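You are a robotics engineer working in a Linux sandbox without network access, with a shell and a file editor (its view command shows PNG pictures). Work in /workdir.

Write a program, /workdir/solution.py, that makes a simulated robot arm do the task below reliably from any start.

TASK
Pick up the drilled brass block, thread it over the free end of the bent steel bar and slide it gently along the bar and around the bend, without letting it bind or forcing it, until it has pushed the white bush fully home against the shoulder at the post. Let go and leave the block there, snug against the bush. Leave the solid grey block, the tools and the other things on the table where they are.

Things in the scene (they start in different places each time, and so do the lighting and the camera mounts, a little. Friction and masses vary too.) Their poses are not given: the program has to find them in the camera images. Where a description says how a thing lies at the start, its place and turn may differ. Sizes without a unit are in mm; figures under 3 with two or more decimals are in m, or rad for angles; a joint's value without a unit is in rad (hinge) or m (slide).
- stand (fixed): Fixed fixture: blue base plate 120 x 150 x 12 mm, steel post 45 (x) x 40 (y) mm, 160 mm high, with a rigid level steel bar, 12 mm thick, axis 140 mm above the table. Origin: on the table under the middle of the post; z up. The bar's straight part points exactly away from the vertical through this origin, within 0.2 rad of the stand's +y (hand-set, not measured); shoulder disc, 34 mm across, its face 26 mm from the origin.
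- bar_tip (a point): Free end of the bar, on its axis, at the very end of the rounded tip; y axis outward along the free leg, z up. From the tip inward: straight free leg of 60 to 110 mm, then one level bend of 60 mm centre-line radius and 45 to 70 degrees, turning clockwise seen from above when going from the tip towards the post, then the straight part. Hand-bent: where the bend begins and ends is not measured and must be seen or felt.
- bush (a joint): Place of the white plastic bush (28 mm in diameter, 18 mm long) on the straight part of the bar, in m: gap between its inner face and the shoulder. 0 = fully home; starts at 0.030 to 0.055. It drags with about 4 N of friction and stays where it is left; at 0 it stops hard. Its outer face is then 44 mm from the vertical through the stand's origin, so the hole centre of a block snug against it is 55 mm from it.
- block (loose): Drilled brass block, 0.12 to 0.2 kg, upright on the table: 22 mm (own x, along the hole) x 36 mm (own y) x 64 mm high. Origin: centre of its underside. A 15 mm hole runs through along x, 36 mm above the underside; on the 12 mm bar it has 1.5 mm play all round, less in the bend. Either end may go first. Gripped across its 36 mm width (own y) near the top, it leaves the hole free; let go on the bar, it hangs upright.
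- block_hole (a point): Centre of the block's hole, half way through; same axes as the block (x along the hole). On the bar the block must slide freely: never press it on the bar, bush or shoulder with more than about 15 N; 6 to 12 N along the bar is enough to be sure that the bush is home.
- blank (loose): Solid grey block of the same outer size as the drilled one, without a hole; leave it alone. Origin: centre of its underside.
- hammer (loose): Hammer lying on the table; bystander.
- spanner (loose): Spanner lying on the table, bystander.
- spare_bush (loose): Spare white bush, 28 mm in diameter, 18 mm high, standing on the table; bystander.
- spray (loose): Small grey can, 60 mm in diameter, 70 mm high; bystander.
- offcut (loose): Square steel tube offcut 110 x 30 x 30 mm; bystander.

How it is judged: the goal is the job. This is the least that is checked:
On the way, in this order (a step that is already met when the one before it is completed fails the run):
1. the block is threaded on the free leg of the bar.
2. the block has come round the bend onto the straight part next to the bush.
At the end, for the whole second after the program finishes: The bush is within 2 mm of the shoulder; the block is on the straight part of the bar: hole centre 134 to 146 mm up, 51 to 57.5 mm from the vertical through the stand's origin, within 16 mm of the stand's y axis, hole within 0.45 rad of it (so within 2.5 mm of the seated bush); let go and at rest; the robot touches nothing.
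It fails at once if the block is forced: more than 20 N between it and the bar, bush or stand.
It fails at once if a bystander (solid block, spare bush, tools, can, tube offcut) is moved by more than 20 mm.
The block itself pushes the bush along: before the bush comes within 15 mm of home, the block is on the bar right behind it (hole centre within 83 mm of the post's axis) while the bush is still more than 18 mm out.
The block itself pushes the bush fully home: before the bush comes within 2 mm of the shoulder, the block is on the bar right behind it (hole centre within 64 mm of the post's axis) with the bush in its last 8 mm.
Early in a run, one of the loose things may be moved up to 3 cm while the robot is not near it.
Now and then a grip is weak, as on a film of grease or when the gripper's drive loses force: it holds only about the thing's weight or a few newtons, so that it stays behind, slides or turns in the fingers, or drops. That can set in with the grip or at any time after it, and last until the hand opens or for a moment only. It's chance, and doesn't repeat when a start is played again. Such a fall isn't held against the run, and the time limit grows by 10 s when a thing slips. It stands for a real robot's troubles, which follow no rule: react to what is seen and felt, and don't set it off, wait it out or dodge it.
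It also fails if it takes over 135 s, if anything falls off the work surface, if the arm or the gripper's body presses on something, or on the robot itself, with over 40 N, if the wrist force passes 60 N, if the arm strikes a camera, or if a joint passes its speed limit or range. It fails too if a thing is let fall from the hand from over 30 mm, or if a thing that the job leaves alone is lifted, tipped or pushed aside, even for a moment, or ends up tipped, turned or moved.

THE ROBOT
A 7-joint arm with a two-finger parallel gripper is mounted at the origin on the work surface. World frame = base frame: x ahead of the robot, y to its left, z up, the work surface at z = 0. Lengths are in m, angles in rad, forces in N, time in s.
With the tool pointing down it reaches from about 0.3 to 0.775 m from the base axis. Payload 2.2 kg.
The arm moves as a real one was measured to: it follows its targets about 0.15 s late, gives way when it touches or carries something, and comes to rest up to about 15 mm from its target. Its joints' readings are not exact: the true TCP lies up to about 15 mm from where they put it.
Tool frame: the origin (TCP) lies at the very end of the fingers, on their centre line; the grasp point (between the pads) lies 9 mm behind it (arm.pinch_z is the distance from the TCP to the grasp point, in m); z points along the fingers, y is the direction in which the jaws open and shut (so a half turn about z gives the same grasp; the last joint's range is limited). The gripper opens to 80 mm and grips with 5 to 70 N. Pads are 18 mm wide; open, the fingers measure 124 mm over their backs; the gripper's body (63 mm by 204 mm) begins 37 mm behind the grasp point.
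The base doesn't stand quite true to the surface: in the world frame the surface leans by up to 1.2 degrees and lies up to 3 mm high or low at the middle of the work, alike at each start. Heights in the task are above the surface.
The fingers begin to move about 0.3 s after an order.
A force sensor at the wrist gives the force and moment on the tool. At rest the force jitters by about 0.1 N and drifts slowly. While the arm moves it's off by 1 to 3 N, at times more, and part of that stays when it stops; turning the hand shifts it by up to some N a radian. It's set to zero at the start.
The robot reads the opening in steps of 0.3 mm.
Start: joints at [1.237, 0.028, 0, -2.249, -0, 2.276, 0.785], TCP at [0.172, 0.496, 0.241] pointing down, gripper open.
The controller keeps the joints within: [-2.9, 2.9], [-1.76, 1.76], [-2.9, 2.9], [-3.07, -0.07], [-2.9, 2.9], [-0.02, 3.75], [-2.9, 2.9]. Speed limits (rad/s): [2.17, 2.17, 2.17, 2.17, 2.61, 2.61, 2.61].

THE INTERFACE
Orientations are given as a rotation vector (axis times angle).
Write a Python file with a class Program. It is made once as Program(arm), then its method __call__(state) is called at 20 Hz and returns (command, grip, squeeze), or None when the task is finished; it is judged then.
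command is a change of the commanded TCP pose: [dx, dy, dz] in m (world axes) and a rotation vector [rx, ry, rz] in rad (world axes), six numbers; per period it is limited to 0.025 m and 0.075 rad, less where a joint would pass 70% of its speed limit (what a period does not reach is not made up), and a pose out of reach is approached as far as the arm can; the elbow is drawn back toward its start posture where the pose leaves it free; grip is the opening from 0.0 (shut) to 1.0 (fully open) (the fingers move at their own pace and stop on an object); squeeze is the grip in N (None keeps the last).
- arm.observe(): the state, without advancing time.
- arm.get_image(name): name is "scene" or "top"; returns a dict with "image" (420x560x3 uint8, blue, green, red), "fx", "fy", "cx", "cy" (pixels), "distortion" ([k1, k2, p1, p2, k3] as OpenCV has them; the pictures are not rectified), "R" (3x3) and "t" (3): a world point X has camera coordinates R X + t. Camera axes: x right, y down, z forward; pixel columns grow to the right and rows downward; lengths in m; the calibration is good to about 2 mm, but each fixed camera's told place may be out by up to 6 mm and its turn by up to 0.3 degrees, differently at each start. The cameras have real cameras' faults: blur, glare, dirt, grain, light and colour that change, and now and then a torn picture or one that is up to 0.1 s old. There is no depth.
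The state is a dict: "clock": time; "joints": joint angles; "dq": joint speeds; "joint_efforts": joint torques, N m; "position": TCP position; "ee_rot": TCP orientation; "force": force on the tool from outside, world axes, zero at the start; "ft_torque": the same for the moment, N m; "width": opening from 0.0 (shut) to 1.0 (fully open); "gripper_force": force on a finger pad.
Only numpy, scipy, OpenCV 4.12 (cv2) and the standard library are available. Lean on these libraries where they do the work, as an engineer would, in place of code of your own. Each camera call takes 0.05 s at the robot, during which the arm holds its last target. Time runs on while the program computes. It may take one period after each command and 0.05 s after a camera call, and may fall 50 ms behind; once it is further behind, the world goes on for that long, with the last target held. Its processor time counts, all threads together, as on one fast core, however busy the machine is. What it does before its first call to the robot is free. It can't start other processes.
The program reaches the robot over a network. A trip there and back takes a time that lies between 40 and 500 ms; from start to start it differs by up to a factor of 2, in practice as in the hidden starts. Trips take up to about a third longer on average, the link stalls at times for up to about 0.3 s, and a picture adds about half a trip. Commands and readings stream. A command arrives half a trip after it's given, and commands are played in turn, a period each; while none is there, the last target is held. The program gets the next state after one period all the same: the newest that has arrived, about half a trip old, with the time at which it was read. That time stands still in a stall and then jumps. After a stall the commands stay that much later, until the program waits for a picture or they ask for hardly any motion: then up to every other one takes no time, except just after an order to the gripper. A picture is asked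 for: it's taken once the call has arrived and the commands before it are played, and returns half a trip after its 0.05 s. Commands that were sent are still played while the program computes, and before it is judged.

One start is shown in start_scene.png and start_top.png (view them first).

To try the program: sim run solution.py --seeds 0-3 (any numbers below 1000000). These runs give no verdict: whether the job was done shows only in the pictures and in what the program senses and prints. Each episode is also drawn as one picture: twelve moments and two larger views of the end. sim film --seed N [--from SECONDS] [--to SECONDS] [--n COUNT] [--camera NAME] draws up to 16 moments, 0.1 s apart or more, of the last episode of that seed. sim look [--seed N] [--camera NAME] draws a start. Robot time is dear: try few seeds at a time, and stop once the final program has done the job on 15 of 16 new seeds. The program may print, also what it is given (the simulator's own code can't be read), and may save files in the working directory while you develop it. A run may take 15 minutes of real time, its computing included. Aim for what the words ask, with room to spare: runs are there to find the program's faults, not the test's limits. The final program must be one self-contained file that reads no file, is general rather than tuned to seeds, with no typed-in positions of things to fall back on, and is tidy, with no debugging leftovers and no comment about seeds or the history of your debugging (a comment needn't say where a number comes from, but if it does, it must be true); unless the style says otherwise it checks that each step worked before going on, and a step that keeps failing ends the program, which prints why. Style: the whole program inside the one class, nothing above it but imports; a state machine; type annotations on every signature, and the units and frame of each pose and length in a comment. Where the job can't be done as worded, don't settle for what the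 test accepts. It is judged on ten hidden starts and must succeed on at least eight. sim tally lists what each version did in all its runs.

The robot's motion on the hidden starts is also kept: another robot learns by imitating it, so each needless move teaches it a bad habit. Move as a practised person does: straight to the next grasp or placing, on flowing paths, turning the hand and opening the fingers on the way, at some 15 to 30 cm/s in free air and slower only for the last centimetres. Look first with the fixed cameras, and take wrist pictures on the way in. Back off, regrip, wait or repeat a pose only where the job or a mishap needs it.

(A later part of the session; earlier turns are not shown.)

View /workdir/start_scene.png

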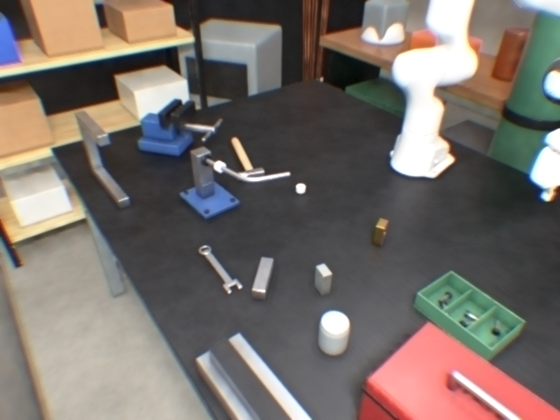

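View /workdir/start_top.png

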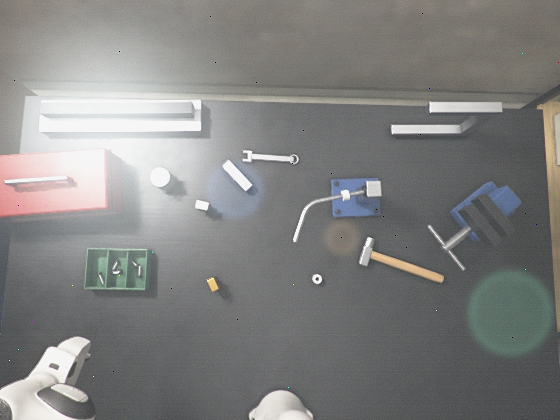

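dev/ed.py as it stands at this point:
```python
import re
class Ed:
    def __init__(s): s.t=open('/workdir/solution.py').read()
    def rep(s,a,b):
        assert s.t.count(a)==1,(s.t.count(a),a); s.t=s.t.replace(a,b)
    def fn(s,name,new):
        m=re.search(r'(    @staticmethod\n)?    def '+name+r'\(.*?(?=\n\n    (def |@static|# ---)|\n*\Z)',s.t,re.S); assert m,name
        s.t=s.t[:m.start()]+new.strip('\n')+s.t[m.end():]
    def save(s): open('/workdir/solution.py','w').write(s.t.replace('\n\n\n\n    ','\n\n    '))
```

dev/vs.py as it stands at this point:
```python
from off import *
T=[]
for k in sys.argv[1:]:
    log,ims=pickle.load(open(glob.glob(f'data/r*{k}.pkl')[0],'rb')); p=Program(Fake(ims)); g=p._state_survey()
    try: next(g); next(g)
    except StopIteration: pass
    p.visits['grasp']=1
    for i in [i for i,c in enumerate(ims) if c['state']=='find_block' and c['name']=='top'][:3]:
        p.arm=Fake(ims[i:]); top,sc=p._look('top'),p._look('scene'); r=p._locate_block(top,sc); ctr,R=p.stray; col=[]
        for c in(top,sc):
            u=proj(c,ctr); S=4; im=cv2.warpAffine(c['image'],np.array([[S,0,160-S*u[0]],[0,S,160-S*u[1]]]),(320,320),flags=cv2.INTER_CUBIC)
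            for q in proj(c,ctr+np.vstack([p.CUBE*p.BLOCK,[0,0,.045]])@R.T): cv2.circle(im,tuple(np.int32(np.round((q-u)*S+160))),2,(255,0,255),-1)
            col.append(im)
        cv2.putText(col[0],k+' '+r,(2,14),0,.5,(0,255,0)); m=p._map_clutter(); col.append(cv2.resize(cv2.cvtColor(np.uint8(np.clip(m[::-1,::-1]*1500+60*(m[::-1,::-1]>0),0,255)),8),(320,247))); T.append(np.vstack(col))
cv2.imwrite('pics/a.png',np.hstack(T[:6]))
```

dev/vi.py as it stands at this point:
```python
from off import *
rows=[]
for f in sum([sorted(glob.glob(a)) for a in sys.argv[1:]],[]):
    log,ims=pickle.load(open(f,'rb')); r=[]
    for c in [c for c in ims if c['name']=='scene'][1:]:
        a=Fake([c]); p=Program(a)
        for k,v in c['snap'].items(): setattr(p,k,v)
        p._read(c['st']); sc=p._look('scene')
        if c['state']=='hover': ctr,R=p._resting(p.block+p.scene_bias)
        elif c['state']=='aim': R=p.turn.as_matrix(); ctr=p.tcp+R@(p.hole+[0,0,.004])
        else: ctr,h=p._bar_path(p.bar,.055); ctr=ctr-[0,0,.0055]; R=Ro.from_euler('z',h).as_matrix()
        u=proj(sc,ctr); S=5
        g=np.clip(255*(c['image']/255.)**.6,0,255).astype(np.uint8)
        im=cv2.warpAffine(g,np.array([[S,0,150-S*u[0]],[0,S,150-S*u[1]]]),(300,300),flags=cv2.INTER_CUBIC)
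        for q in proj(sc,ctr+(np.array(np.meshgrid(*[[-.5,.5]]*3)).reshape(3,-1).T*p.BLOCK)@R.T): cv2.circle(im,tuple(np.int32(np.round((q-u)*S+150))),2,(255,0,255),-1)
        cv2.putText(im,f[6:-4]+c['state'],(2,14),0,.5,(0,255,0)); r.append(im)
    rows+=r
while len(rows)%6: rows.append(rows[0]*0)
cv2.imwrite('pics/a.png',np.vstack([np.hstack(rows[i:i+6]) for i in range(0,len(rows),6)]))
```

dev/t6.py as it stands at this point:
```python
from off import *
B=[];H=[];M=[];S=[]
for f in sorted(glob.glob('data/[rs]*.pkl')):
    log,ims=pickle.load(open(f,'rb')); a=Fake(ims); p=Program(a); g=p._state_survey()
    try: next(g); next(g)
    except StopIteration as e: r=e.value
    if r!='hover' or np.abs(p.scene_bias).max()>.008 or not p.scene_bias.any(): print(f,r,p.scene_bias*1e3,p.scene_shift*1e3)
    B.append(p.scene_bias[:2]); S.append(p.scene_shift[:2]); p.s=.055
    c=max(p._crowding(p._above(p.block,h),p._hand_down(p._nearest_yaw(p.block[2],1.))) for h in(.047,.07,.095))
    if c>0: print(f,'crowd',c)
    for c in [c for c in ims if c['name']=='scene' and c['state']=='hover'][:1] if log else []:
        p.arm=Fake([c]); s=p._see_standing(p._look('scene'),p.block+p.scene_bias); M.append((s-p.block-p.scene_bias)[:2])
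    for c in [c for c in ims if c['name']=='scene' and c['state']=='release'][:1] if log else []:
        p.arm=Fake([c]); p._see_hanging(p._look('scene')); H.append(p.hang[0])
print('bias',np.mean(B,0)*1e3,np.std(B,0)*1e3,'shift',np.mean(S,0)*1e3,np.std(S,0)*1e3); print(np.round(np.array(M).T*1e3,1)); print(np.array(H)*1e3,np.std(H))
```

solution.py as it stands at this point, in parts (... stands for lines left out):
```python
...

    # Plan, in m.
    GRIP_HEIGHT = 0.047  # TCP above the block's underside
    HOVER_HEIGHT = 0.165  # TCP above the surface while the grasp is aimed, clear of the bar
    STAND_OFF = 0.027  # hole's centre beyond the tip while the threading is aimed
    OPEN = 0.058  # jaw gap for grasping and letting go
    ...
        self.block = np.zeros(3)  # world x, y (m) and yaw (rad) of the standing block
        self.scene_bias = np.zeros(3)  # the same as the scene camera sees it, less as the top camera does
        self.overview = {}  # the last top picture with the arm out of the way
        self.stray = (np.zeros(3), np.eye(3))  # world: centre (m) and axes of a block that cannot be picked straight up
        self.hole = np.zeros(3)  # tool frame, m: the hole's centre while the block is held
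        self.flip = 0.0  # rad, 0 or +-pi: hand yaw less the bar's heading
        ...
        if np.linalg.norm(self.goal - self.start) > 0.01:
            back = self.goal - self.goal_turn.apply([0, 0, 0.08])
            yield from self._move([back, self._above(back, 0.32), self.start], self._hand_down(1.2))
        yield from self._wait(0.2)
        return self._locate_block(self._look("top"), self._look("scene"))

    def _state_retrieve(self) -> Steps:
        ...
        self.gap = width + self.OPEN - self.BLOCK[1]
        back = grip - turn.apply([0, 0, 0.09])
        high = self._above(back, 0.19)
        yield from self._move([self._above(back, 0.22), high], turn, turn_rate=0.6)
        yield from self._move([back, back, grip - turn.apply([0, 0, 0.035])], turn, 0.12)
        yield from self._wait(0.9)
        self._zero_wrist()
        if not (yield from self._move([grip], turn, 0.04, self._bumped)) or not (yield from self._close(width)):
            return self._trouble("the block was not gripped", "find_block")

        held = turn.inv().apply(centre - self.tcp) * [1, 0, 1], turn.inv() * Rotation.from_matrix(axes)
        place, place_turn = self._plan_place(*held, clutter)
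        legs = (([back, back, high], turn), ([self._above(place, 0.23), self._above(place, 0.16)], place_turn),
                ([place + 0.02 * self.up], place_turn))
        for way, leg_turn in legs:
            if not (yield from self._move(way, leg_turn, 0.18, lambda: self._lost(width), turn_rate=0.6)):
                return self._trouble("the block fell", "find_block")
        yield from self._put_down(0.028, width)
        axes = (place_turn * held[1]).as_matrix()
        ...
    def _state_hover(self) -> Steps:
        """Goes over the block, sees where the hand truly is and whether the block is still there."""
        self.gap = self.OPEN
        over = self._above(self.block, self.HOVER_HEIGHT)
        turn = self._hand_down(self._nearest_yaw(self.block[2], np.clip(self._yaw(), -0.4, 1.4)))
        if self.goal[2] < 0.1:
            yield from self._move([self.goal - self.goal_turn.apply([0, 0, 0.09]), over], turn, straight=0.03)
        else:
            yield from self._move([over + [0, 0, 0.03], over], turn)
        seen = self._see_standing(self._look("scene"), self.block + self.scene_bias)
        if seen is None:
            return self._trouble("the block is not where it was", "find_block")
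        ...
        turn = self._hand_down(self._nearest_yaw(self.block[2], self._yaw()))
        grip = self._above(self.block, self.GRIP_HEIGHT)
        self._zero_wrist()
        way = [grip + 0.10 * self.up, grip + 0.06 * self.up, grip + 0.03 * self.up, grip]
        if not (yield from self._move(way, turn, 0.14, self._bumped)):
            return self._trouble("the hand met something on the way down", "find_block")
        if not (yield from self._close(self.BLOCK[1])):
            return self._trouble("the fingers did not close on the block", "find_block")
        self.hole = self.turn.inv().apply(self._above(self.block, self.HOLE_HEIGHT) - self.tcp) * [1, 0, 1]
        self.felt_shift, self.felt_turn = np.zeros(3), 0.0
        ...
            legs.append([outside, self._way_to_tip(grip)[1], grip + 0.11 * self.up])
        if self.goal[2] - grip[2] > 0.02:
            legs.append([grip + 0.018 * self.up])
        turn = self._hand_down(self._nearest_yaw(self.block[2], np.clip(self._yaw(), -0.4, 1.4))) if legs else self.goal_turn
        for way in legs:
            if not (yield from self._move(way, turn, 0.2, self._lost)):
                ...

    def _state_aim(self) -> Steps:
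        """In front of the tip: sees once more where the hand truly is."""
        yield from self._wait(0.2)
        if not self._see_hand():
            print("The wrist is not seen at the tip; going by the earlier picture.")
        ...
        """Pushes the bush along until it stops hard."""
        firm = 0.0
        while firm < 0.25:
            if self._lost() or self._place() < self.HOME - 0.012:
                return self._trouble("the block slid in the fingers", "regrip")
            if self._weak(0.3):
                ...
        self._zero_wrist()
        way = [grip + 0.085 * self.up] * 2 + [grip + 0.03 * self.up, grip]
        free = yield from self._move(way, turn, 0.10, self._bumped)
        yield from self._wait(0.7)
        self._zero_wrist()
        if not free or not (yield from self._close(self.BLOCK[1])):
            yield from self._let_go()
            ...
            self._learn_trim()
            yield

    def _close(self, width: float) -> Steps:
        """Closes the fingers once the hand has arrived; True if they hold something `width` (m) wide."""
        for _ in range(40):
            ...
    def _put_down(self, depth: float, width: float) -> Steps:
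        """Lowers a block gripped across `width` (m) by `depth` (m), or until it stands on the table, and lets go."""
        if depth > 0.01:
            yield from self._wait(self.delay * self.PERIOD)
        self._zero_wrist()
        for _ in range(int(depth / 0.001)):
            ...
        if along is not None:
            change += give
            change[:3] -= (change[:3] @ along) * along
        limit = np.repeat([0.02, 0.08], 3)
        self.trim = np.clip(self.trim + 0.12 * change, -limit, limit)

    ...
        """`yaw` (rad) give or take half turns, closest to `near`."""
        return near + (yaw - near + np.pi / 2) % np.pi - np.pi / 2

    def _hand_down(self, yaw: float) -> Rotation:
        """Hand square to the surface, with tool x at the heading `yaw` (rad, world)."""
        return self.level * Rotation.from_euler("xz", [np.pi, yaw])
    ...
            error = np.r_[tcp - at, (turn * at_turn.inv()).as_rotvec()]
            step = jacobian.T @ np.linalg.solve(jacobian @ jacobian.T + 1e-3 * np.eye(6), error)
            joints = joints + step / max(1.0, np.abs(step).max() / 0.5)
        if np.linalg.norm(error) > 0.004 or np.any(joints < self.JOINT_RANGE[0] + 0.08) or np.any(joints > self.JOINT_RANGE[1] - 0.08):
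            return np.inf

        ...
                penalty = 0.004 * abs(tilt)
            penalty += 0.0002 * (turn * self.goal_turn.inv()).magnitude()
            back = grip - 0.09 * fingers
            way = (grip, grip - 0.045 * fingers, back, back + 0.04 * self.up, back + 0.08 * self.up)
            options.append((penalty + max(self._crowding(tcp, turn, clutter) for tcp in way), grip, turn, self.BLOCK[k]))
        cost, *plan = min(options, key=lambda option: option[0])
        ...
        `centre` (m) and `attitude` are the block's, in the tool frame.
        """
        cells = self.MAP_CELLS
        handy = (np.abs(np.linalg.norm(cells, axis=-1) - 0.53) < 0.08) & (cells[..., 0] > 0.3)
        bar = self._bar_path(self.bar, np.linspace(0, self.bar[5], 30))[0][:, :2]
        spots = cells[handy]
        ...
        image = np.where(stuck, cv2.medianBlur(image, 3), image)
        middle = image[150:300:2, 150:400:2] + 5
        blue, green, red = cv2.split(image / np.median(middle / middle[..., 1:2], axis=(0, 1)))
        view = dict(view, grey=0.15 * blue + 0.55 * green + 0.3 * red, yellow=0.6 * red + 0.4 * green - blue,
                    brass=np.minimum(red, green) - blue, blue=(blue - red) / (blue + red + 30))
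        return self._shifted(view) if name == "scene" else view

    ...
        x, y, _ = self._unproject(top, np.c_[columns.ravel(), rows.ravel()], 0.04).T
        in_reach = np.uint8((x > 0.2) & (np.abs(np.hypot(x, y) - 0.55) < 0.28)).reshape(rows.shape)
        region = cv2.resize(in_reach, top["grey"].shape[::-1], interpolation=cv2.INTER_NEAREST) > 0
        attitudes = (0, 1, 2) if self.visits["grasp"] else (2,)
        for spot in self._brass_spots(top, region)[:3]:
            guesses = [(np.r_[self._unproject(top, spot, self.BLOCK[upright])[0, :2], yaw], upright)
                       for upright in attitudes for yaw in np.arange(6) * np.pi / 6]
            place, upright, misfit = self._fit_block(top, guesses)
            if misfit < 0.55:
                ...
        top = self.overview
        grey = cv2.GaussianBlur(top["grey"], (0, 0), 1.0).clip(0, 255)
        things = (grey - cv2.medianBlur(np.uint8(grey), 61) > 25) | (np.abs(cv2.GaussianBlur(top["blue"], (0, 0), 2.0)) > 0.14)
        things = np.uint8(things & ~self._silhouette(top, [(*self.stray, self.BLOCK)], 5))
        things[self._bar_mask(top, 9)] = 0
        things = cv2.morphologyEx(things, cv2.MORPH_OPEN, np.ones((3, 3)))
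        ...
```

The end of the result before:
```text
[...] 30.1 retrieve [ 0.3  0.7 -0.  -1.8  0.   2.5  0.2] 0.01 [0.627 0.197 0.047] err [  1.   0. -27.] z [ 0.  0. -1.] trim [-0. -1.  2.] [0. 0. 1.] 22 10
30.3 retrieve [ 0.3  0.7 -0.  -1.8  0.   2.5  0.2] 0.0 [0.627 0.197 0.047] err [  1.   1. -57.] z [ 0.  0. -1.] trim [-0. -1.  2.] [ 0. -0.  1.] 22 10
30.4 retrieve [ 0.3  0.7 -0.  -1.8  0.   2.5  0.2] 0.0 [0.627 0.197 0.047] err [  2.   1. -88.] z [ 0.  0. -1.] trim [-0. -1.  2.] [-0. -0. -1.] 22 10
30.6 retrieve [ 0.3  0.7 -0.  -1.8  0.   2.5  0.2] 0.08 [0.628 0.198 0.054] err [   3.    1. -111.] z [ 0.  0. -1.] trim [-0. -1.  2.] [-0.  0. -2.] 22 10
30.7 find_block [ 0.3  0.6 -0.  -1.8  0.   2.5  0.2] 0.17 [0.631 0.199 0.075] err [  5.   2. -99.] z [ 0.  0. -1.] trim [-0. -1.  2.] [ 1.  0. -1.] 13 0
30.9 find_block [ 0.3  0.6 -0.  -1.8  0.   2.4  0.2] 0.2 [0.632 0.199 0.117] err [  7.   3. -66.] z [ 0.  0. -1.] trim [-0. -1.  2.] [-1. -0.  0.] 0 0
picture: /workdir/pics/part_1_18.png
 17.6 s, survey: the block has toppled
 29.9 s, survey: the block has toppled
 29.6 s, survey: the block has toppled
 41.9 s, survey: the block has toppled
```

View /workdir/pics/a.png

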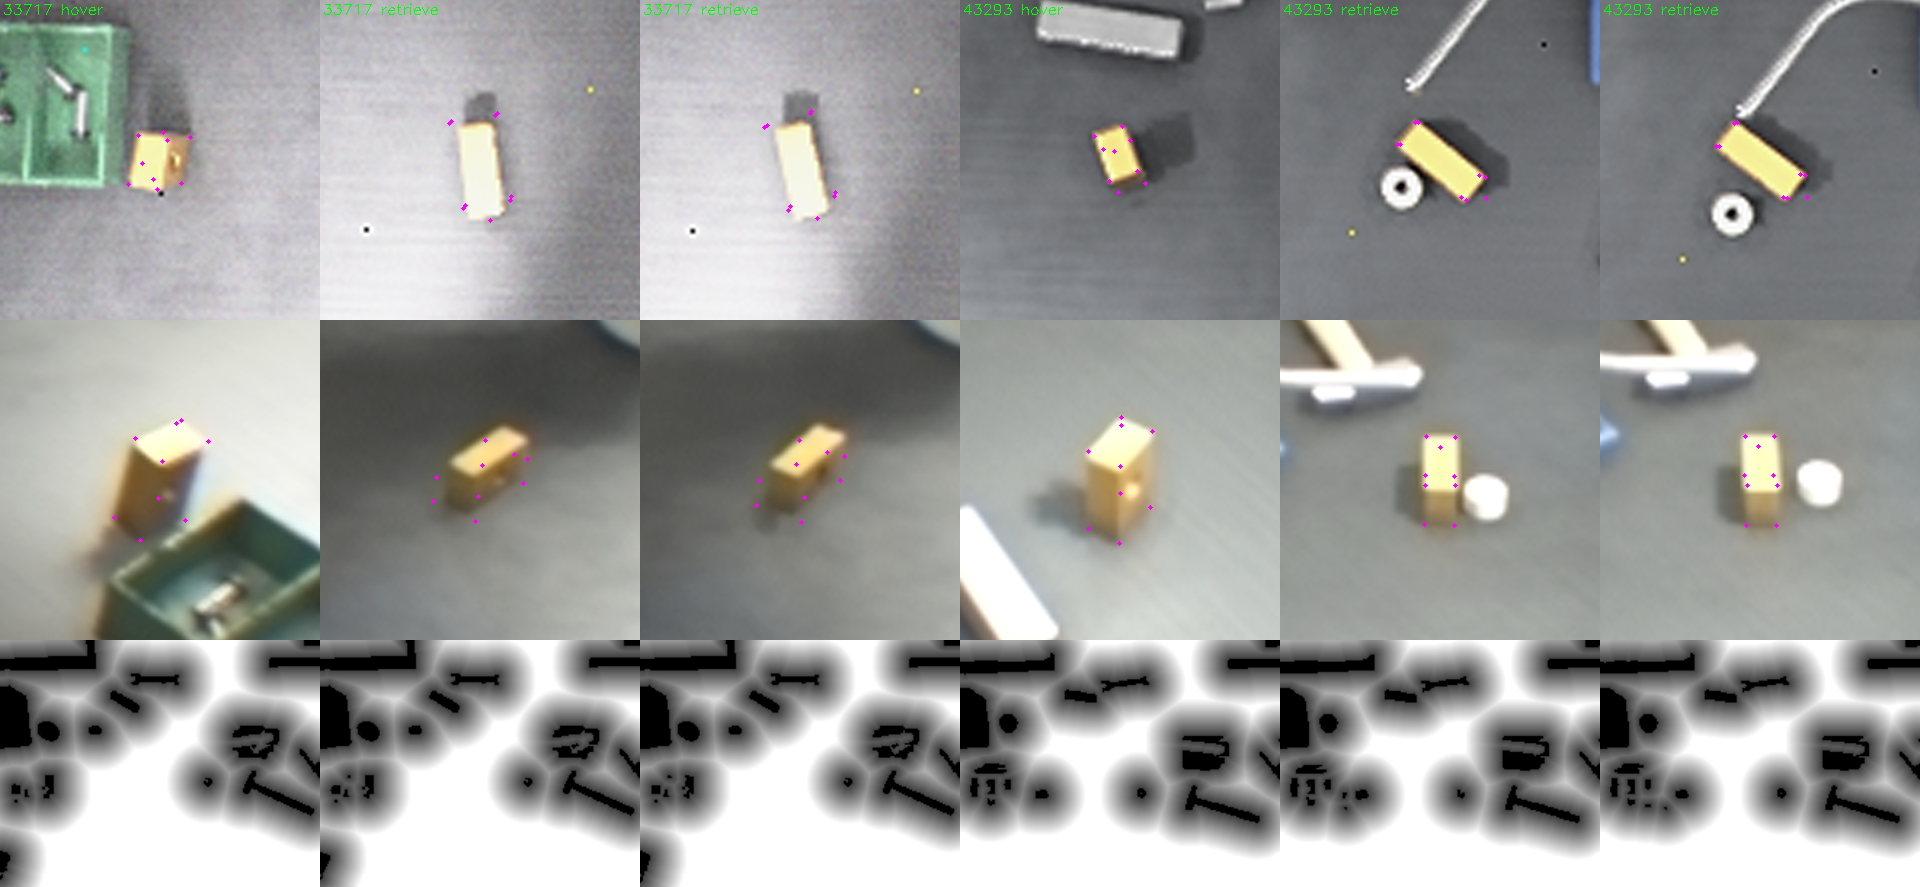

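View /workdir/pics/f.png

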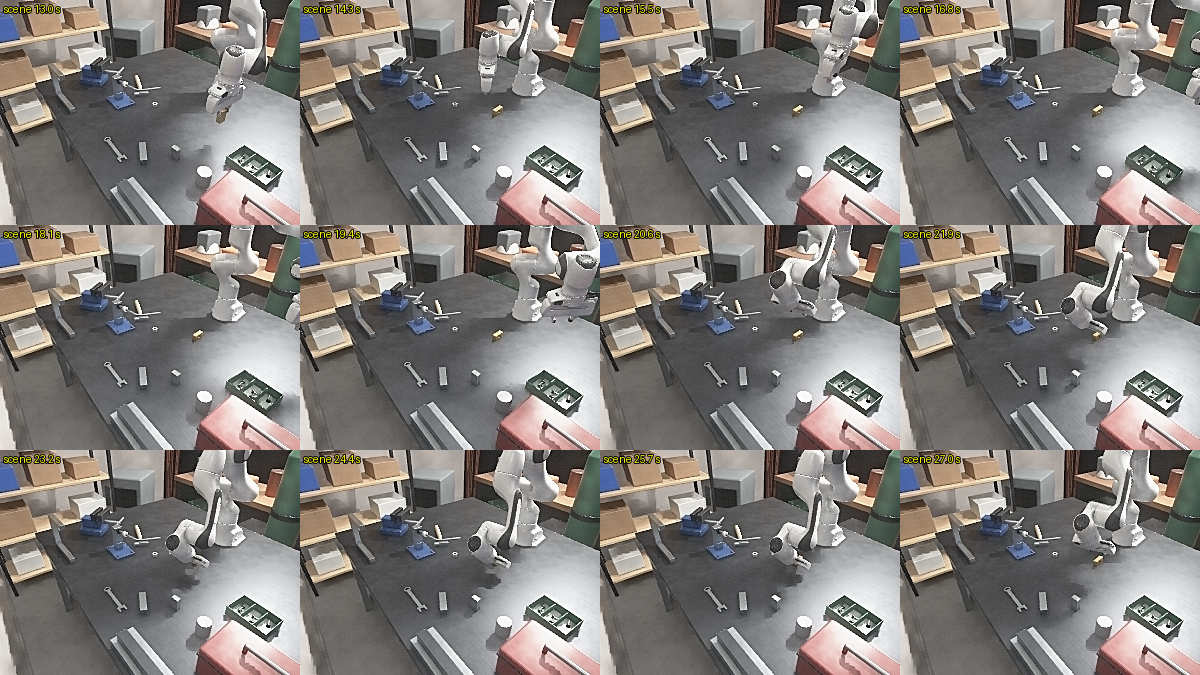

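```bash
cd /workdir; cat > /tmp/e.py <<'E'
import sys; sys.path.insert(0,'dev')
from ed import Ed
e=Ed()
e.rep('HOVER_HEIGHT = 0.165  # TCP above the surface while the grasp is aimed, clear of the bar','HOVER_HEIGHT = 0.130  # TCP above the surface at the last look before the grasp')
e.rep('''        over = self._above(self.block, self.HOVER_HEIGHT)
        turn = self._hand_down(self._nearest_yaw(self.block[2], np.clip(self._yaw(), -0.4, 1.4)))
        if self.goal[2] < 0.1:
            yield from self._move([self.goal - self.goal_turn.apply([0, 0, 0.09]), over], turn, straight=0.03)
        else:
            yield from self._move([over + [0, 0, 0.03], over], turn)
''','''        turn, over = self._grasp_turn(), self._above(self.block, self.HOVER_HEIGHT)
        away = over - self._bar_path(self.bar, self.bar[5] - 0.03)[0]
        for _ in range(4):
            if self._crowding(over, turn) > 0:
                over = over + 0.015 * away / np.linalg.norm(away)
        if self.goal[2] < 0.1:
            yield from self._move([self.goal - self.goal_turn.apply([0, 0, 0.07]), over], turn, straight=0.03, turn_rate=0.6)
        else:
            yield from self._move([over + [0, 0, 0.08 * (np.linalg.norm(over - self.goal) > 0.1)], over], turn)
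''')
e.rep("turn = self._hand_down(self._nearest_yaw(self.block[2], np.clip(self._yaw(), -0.4, 1.4))) if legs","turn = self._grasp_turn() if legs")
e.rep('''    def _hand_down(''','''    def _grasp_turn(self) -> Rotation:
        """The handier of the two hand rotations (world) that grip the standing block across its width."""
        return self._hand_down(self._nearest_yaw(self.block[2], np.clip(self._yaw(), -0.4, 1.4)))

    def _hand_down(''')
e.rep('''        way = [grip + 0.10 * self.up, grip + 0.06 * self.up, grip + 0.03 * self.up, grip]
        if not (yield from self._move(way, turn, 0.14, self._bumped)):
            return self._trouble("the hand met something on the way down", "find_block")
        if not (yield from self._close(self.BLOCK[1])):
            return self._trouble("the fingers did not close on the block", "find_block")''','''        way = [grip + 0.08 * self.up, grip + 0.06 * self.up, grip + 0.03 * self.up, grip]
        retry = "hover" if self.visits["grasp"] % 2 else "find_block"
        if not (yield from self._move(way, turn, 0.12, self._bumped)):
            return self._trouble("the hand met something on the way down", retry)
        if not (yield from self._close(self.BLOCK[1])):
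            yield from self._open(self.BLOCK[1])
            return self._trouble("the fingers did not close on the block", retry)''')
e.rep('''        yield from self._wait(0.9)
        self._zero_wrist()
        if not (yield from self._move([grip], turn, 0.04, self._bumped)) or not (yield from self._close(width)):
            return self._trouble("the block was not gripped", "find_block")
''','''        yield from self._settle()
        self._zero_wrist()
        if not (yield from self._move([grip], turn, 0.04, self._bumped)) or not (yield from self._close(width)):
            if self.gap == 0 and abs(axes[:, 2] @ self.up) < 0.5:
                self.attitudes = [1 - k for k in (0, 1) if not self._lost(self.BLOCK[k])] or self.attitudes
            yield from self._open(self.BLOCK[1])
            return self._trouble("the block was not gripped", "find_block")
        self.attitudes = [0, 1, 2]
''')
e.rep('''        attitudes = (0, 1, 2) if self.visits["grasp"] else (2,)
''','');e.rep('for upright in attitudes','for upright in self.attitudes')
e.rep('''        self.stray = (np.zeros(3)''','''        self.attitudes = [2]  # which of the block's axes may be pointing up
        self.stray = (np.zeros(3)''')
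e.rep('''        retry = "hover"''','''        self.attitudes = [0, 1, 2]
        retry = "hover"''')
e.rep('''            if not (yield from self._move(way, leg_turn, 0.18, lambda: self._lost(width), turn_rate=0.6)):
                return self._trouble("the block fell", "find_block")''','''            if not (yield from self._move(way, leg_turn, 0.18, lambda: self._lost(width), turn_rate=0.6)):
                return self._trouble("the block slipped out", "find_block")''')
e.rep('way = (grip, grip - 0.045 * fingers, back, back + 0.04 * self.up, back + 0.08 * self.up)','way = (grip, grip - 0.045 * fingers, back, back + 0.04 * self.up, back + 0.08 * self.up, self._above(back, 0.2))')
e.rep('''        yield from self._move([self._above(back, 0.22), high], turn, turn_rate=0.6)
''','''        wide = (self.goal + high) * [0.6, 0.6, 0] + [0, 0, 0.24]  # keeps the leaning wrist away from the base
        yield from self._move([wide if self.goal[2] > 0.2 else self._above(back, 0.22), high], turn, turn_rate=0.6)
''')
e.rep('self.JOINT_RANGE[0] + 0.08','self.JOINT_RANGE[0] + 0.15');e.rep('self.JOINT_RANGE[1] - 0.08','self.JOINT_RANGE[1] - 0.15')
e.rep('''        yield from self._wait(0.2)
        return self._locate_block''','''        yield from self._wait(0.2)
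        return self._locate_block''')
e.rep('''    def _close(self''','''    def _settle(self) -> Steps:
        """Waits, trimming the target, until the TCP rests at the goal."""
        for _ in range(80):
            if np.linalg.norm(self.tcp - self.goal) < 0.002 and self.tcp_speed < 0.01:
                break
            self._learn_trim()
            yield

    def _close(self''')
e.rep('''            yield from self._wait(self.delay * self.PERIOD)''','''            yield from self._settle()''')
e.rep('''        yield from self._wait(0.7)
''','''        if free:
            yield from self._settle()
''')
e.rep('np.repeat([0.02, 0.08], 3)','np.repeat([0.08, 0.3], 3)')
e.rep('self.HOME - 0.012:','self.HOME - 0.015:')
e.rep('(cells[..., 0] > 0.3)','(cells[..., 1] < 0.3) & (cells[..., 1] > -0.1)')
e.rep('[(*self.stray, self.BLOCK)], 5)','[(*self.stray, self.BLOCK)], 3)')
e.rep('''        view = dict(view, grey=0.15 * blue + 0.55 * green + 0.3 * red, yellow=0.6 * red + 0.4 * green - blue,
                    brass=np.minimum(red, green) - blue, blue=(blue - red) / (blue + red + 30))''','''        yellow = np.minimum(0.6 * red + 0.4 * green, red + 10) - blue
        burnt_out = image[..., 2] > 238  # such a face keeps its colour only round its rim
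        yellow = np.where(burnt_out, cv2.morphologyEx(yellow, cv2.MORPH_CLOSE, np.ones((15, 15))), yellow)
        view = dict(view, grey=0.15 * blue + 0.55 * green + 0.3 * red, yellow=yellow,
                    brass=np.minimum(yellow, 1.5 * (green - blue) + 60 * burnt_out), blue=(blue - red) / (blue + red + 30))''')
e.save()
E
python3 /tmp/e.py; python3 dev/vs.py 33717 43293; cp pics/a.png pics/b.png; python3 dev/vi.py data/rd_39891.pkl data/rd_33717.pkl data/rd_43293.pkl;  OMP_NUM_THREADS=1 python3 dev/t6.py
```

View /workdir/pics/b.png

View /workdir/pics/a.png

```text
data/rb_00115.pkl hover [5.757 9.226 0.073] [-3.504 -1.402  0.   ]
data/rd_66077.pkl crowd 0.8054447542485312
data/s_03176.pkl hover [ 5.303 10.704  0.212] [5.75 5.75 0.  ]
data/s_31303.pkl hover [ 5.384 10.812  0.037] [ 6.206 -0.69   0.   ]
data/s_39814.pkl hover [3.964 8.861 0.224] [-5.939  7.919  0.   ]
data/s_42529.pkl hover [ 3.317  9.916 -0.038] [-5.058 -1.445  0.   ]
data/s_66077.pkl crowd 0.8054447542485312
bias [2.245 3.403] [2.315 3.169] shift [-0.391  0.49 ] [5.084 4.687]
[[ 15.5   0.6  20.8   0.2  14.9   0.1  -0.3   1.1  -0.5   2.8  18.7  -8.6  21.8 -12.3  -5.7  -7.4  -1.1  -0.1   1.3   0.    4.3   0.1]
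 [ 10.5   1.   -8.4  -0.    2.5   0.5   0.4   0.4  -0.4   0.3   8.1  25.5  -5.    9.1 -26.3 -16.7 -23.4  -0.   32.9  -0.3   5.1   0.3]]
[55. 57. 49. 57. 59. 53. 55. 51. 51. 55. 55. 54. 51. 51. 53. 57. 58. 67. 47. 50. 52.] 0.004212065597618286
```

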